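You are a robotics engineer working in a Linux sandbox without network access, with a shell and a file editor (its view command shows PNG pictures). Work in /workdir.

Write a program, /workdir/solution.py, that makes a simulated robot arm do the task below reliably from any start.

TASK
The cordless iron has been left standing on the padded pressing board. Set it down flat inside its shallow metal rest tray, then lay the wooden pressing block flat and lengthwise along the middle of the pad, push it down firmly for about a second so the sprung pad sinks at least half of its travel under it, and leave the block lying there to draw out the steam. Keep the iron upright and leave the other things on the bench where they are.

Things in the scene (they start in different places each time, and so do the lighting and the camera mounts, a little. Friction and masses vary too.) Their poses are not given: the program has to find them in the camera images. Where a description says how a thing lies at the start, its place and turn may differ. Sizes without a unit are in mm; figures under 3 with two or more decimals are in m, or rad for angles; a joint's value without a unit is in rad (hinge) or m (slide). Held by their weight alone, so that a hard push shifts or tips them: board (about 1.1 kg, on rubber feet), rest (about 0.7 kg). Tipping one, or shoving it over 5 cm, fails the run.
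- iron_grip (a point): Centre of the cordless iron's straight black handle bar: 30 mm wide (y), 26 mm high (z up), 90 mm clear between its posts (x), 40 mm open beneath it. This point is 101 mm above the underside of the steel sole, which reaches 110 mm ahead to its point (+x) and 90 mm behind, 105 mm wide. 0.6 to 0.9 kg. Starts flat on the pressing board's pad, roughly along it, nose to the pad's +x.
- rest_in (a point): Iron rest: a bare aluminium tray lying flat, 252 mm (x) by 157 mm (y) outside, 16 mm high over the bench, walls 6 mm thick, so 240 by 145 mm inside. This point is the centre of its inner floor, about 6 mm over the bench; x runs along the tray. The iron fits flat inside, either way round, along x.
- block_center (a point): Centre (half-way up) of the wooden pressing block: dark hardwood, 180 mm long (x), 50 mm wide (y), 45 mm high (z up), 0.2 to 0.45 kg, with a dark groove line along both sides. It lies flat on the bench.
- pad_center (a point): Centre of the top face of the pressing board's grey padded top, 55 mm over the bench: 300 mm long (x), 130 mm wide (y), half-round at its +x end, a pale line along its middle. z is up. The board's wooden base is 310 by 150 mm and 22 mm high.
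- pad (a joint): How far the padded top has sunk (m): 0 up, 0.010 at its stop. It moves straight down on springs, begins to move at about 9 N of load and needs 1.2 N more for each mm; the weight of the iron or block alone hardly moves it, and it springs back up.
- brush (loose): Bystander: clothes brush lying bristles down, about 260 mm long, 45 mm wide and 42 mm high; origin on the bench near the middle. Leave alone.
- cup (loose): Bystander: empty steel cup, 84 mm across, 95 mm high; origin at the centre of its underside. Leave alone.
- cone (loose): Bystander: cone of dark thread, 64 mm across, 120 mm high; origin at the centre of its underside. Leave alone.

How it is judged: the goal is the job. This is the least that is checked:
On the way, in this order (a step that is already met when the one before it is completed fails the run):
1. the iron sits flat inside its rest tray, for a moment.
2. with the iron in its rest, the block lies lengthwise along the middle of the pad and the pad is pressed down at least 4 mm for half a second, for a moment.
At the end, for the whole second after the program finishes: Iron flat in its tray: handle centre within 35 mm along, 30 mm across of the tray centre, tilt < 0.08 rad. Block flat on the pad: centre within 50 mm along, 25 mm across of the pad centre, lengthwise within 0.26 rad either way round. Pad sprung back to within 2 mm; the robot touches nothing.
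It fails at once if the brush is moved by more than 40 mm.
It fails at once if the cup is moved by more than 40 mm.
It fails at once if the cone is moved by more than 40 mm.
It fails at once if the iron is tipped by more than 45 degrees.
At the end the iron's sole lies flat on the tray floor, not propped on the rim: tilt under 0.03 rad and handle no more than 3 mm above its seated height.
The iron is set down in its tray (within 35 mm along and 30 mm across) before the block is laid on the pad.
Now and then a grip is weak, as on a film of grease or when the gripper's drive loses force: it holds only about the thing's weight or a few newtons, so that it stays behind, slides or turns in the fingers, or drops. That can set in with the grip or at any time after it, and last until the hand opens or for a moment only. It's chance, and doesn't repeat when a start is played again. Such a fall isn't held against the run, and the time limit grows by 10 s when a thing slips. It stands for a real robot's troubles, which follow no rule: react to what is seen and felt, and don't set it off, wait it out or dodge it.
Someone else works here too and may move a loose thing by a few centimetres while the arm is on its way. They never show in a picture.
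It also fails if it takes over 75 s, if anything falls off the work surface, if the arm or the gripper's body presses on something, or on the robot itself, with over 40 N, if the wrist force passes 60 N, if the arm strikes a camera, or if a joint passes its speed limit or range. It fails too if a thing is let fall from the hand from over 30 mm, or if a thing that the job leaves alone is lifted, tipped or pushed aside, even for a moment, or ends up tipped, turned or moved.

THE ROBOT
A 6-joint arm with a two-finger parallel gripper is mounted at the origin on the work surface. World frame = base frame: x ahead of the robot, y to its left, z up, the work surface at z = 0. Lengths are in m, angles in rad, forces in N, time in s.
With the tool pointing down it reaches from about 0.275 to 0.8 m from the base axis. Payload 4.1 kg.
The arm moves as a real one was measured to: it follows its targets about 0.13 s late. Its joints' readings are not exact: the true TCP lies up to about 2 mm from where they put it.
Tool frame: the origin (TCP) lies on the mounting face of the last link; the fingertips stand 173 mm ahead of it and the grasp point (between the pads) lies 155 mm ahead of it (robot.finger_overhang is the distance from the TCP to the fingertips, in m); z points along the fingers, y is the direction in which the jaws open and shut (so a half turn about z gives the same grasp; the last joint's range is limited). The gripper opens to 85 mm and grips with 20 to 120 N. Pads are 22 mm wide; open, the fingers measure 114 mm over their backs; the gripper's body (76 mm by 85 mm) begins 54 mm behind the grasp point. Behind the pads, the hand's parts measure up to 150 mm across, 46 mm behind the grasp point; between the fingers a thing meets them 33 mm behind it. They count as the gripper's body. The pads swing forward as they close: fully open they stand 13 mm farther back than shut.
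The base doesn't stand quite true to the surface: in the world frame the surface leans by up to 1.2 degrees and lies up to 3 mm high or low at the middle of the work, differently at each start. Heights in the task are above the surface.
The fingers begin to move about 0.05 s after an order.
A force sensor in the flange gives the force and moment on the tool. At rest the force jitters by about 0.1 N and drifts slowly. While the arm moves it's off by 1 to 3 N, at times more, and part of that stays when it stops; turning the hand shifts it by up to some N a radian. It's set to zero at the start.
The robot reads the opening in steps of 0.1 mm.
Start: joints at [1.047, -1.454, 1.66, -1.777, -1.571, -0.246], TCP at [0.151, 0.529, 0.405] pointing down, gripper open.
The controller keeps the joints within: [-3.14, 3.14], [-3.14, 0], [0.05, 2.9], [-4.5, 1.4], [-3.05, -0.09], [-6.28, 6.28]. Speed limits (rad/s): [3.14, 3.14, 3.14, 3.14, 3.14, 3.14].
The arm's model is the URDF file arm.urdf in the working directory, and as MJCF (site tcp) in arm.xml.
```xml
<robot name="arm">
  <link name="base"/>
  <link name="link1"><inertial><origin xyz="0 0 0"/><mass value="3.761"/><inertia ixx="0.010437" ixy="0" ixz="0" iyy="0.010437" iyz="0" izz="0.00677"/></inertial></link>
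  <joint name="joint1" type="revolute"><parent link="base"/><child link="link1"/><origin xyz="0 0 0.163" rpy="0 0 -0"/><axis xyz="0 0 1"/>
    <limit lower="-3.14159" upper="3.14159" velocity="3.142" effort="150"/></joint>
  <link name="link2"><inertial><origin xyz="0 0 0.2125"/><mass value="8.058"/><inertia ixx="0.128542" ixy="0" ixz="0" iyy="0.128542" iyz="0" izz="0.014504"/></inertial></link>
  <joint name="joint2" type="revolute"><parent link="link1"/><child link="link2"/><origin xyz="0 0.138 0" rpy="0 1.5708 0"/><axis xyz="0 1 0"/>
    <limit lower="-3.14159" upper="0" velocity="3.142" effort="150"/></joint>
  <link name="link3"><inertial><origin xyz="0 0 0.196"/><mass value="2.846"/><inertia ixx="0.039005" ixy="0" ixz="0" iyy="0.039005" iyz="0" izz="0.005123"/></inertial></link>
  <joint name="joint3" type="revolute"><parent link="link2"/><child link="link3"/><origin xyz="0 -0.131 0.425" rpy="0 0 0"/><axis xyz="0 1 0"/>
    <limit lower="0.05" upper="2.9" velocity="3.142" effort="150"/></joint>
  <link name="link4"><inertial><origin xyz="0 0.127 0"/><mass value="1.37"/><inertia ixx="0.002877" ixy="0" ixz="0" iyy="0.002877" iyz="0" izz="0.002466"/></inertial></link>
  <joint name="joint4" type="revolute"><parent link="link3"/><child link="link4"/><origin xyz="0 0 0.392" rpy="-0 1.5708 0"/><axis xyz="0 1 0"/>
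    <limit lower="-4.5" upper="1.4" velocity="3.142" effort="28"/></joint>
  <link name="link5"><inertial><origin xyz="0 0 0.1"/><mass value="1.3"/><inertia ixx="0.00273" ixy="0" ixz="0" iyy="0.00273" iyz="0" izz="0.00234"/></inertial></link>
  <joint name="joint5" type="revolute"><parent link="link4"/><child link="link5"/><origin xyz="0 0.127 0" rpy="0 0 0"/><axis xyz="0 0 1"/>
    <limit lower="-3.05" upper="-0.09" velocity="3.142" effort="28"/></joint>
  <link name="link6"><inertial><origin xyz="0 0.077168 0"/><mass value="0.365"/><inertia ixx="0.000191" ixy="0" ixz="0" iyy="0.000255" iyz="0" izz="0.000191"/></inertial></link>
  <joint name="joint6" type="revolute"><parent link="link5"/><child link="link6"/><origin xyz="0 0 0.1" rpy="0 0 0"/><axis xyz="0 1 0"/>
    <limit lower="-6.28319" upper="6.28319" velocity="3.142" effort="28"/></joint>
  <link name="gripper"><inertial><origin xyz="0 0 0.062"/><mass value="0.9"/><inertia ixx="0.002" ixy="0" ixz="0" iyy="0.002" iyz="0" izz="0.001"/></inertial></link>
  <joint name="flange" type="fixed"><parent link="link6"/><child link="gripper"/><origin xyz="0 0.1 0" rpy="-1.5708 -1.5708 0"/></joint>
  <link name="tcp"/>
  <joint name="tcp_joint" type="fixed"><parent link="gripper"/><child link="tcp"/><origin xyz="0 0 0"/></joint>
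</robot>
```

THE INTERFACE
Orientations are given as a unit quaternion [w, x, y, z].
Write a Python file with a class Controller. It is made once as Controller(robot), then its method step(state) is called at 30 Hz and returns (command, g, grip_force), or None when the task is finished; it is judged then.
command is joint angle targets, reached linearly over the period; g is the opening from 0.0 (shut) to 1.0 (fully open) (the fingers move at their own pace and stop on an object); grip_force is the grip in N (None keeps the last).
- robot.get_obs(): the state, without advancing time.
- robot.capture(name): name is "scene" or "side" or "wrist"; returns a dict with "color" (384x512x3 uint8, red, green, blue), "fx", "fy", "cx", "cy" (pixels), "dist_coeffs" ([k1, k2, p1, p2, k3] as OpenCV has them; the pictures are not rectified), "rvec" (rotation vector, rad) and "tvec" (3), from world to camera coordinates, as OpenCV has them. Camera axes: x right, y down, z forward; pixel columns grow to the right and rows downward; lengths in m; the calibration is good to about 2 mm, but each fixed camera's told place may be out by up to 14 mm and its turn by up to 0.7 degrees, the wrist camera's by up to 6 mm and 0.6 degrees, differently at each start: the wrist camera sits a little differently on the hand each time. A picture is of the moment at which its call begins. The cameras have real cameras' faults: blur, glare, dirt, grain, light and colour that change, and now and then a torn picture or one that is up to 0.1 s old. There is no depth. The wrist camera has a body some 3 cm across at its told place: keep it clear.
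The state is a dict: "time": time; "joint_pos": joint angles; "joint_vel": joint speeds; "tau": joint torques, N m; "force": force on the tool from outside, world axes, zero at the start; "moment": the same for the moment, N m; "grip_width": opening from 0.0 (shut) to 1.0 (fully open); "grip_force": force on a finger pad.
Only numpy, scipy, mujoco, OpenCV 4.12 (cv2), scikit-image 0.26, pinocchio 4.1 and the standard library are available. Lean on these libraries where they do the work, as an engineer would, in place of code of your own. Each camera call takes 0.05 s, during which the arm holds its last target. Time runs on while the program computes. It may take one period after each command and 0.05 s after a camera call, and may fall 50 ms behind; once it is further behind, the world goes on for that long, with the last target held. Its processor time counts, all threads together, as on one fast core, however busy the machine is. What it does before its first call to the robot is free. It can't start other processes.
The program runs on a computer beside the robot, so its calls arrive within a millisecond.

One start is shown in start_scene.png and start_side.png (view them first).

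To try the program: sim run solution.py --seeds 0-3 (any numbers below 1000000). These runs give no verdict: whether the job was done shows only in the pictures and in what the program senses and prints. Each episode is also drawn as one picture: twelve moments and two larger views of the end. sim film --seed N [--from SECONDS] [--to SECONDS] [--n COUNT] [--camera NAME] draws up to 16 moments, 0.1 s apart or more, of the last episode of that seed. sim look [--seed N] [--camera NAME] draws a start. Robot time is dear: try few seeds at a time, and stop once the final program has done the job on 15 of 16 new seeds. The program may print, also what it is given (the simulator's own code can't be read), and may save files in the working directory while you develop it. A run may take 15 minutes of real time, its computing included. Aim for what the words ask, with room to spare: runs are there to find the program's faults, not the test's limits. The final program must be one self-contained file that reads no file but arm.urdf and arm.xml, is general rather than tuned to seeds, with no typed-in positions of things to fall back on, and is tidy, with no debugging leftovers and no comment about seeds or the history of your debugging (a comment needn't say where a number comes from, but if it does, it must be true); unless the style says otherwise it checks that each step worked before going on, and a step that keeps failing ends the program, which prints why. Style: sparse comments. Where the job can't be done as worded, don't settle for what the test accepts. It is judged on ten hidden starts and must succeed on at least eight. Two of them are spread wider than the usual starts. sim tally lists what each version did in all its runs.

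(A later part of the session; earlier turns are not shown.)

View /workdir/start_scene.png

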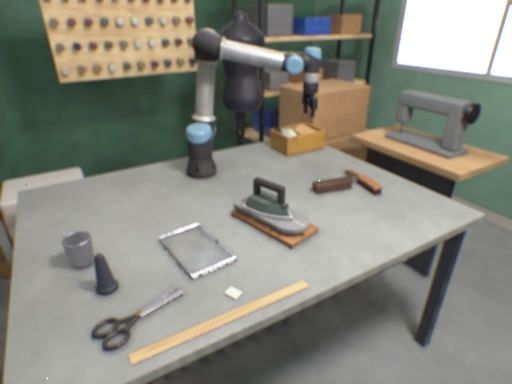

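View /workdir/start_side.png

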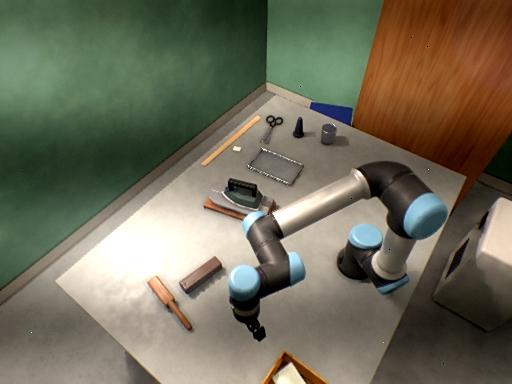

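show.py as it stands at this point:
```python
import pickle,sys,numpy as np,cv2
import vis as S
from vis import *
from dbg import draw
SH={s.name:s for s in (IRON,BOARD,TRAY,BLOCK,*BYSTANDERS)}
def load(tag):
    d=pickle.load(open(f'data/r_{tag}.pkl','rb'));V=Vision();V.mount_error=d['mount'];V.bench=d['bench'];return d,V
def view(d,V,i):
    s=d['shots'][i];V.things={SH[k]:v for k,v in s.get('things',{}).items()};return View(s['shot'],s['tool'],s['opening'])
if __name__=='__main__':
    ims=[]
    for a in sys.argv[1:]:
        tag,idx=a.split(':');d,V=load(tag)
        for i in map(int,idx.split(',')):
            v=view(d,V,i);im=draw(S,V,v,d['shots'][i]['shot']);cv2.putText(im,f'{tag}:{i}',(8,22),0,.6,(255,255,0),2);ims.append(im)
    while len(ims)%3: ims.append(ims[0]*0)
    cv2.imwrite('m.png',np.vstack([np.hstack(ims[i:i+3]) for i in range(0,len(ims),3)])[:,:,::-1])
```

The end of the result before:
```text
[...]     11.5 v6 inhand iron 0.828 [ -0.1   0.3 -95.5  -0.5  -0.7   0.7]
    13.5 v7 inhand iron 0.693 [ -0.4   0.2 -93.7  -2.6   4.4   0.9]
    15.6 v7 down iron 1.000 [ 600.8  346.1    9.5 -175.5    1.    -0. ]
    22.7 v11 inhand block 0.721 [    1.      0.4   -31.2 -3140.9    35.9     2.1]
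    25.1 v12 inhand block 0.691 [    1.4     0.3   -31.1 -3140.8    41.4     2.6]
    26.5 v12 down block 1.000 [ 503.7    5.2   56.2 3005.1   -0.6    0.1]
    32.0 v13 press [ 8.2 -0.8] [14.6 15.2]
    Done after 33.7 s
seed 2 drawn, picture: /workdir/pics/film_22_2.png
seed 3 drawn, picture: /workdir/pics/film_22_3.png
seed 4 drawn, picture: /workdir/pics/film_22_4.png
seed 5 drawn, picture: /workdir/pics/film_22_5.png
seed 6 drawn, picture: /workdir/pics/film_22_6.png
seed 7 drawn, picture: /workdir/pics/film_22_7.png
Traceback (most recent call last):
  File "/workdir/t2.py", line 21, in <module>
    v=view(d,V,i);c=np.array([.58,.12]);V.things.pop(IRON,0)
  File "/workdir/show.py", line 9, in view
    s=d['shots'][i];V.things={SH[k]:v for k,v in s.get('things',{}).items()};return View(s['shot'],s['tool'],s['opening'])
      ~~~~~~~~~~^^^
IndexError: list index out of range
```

```bash
cd /workdir; grep -E "^seed|tray|iron" o1.txt | head -52;  python show.py 233057:6,7,8,9,14,15 229905:5,7,8 247115:7,11,12
```

View /workdir/m.png

```text
seed 2: ran (45.49 s, 1.61 s of it while the program computed)
    4.2 v2 survey iron 0.814 [ 580.4  -38.3   54.4 -278.4   -0.9    5.7]
    4.2 v2 survey tray 0.774 [ 504.3 -236.2   -0.4 2863.6   -0.    -0.3]
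    8.1 v4 refind iron 0.735 [ 584.1  -35.2   55.  -274.4   -0.1    2.7]
    8.1 v4 free iron 0.737 [ 584.3  -35.1   54.9 -274.8   -3.9    5. ]
    9.0 v5 refind iron 0.728 [ 583.9  -35.1   55.  -273.6   -0.2    1.9]
    9.0 v5 free iron 0.730 [ 584.   -35.1   54.9 -273.9   -2.1    3. ]
    10.7 v5 grip iron 0.029 [ -0.1   0.1 -97.2   0.1   0.4   0. ]
    11.4 v6 inhand iron 0.698 [ -0.    1.  -97.9  -1.6  -4.1  -4.9]
    13.0 v7 inhand iron 0.560 [ -0.5   0.8 -94.6  -0.2   5.3  -2.1]
    13.0 v7 stayed tray 0.436 [ 508.2 -237.1   -0.2 2850.7   -0.1    0. ]
    13.0 v7 refind tray 0.521 [ 536.3 -248.9    0.1 2890.5   -0.     0. ]
    15.4 v7 down iron 1.000 [ 498.8 -232.6    8.2 -270.9    1.    -0. ]
    16.7 v8 refind iron 0.675 [ 499.3 -233.     6.  -269.8    0.1    1.1]
    16.7 v8 free iron 0.678 [ 499.3 -232.9    6.1 -269.8    0.3    2. ]
    16.7 v8 stayed tray 0.426 [ 507.1 -240.7    0.2 2878.6    0.1    0. ]
    16.7 v8 refind tray 0.670 [ 526.2 -246.3    0.4 2872.1   -0.1    0. ]
    16.7 v8 place iron 0.000 [  29.5   -5.7    5.7 3141.2   -0.     1.1]
    16.7 s: the iron is not seated
    19.5 v10 stayed tray 0.762 [ 525.9 -245.7    0.4 2870.4   -0.1    0.1]
    19.5 v10 around iron 0.735 [ 500.  -232.7    5.1 -274.3   -3.1    6.1]
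    19.5 v10 place iron 0.000 [  28.8   -5.9    5.3 3137.4   -0.9    2.5]
    20.9 v11 refind iron 0.665 [ 499.4 -233.1    6.  -269.8   -0.     0.8]
    20.9 v11 free iron 0.665 [ 499.4 -233.     6.  -269.7   -0.2    1.3]
    21.9 v12 refind iron 0.682 [ 499.  -232.8    6.2 -269.4    0.1    0.8]
    21.9 v12 free iron 0.680 [ 499.  -232.7    6.9 -269.4    0.     1.3]
    23.5 v12 grip iron 0.029 [ -0.2   0.2 -97.3   0.1   0.6   0.4]
    24.2 v13 inhand iron 0.636 [ -0.1   1.  -96.3   0.8  -4.7  -0.5]
    25.1 v14 inhand iron 0.545 [ -0.1   0.7 -97.8   3.3  -2.2  -2.1]
    25.1 v14 stayed tray 0.643 [ 526.2 -248.    -0.  2868.3   -0.    -0. ]
    26.8 v14 down iron 1.000 [ 516.2 -243.4    5.6 -269.5    1.2    0.4]
    28.1 v15 refind iron 0.643 [ 517.2 -243.7    5.9 -274.6   -0.     1.6]
    28.1 v15 free iron 0.643 [ 517.4 -243.7    4.7 -275.1   -5.3    3.3]
    28.1 v15 stayed tray 0.661 [ 526.2 -246.3    0.4 2875.3   -0.2   -0. ]
    28.1 v15 place iron 0.000 [   9.3   -0.1    5.6 3136.5   -0.1    1.7]
seed 3: ran (34.84 s, 0.94 s of it while the program computed)
    4.2 v2 survey iron 0.781 [524.1 -72.4  55.  -12.1  -2.9   2.1]
    4.2 v2 survey tray 0.709 [ 520.6 -282.6   -0.2    7.4   -0.2    0.3]
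    8.4 v4 refind iron 0.771 [527.4 -74.3  55.2 -12.7  -0.9   0.6]
    8.4 v4 free iron 0.777 [527.7 -74.3  55.4 -13.  -10.3   1. ]
    9.3 v5 refind iron 0.747 [527.1 -74.2  55.2 -11.9  -1.4  -0.2]
    9.3 v5 free iron 0.754 [527.4 -74.2  55.3 -12.4 -10.3  -0.3]
    10.9 v5 grip iron 0.029 [ -0.1   0.  -97.1   0.1   0.2   0. ]
    11.7 v6 inhand iron 0.722 [  0.2   0.5 -97.4  -2.5 -10.1  -3.6]
    13.3 v7 inhand iron 0.582 [ -0.2   0.4 -98.3  -3.   -8.   -5.3]
    13.3 v7 stayed tray 0.014 [ 519.  -282.1   -0.   -38.9    0.     0. ]
    13.3 v7 refind tray 0.538 [ 504.9 -263.5    0.    16.5    0.1   -0. ]
    16.0 v7 down iron 1.000 [ 494.5 -263.3    5.4   16.5    1.1    1.1]
    17.3 v8 refind iron 0.679 [ 495.7 -263.3    5.8   12.6   -1.6    1.7]
    17.3 v8 free iron 0.687 [ 495.9 -263.4    4.9   16.4  -12.5    2. ]
    17.3 v8 stayed tray 0.520 [ 504.7 -264.9    0.3   16.6   -0.1    0. ]
    17.3 v8 refind tray 0.596 [ 509.8 -265.     0.1   10.5   -0.4   -0. ]
```

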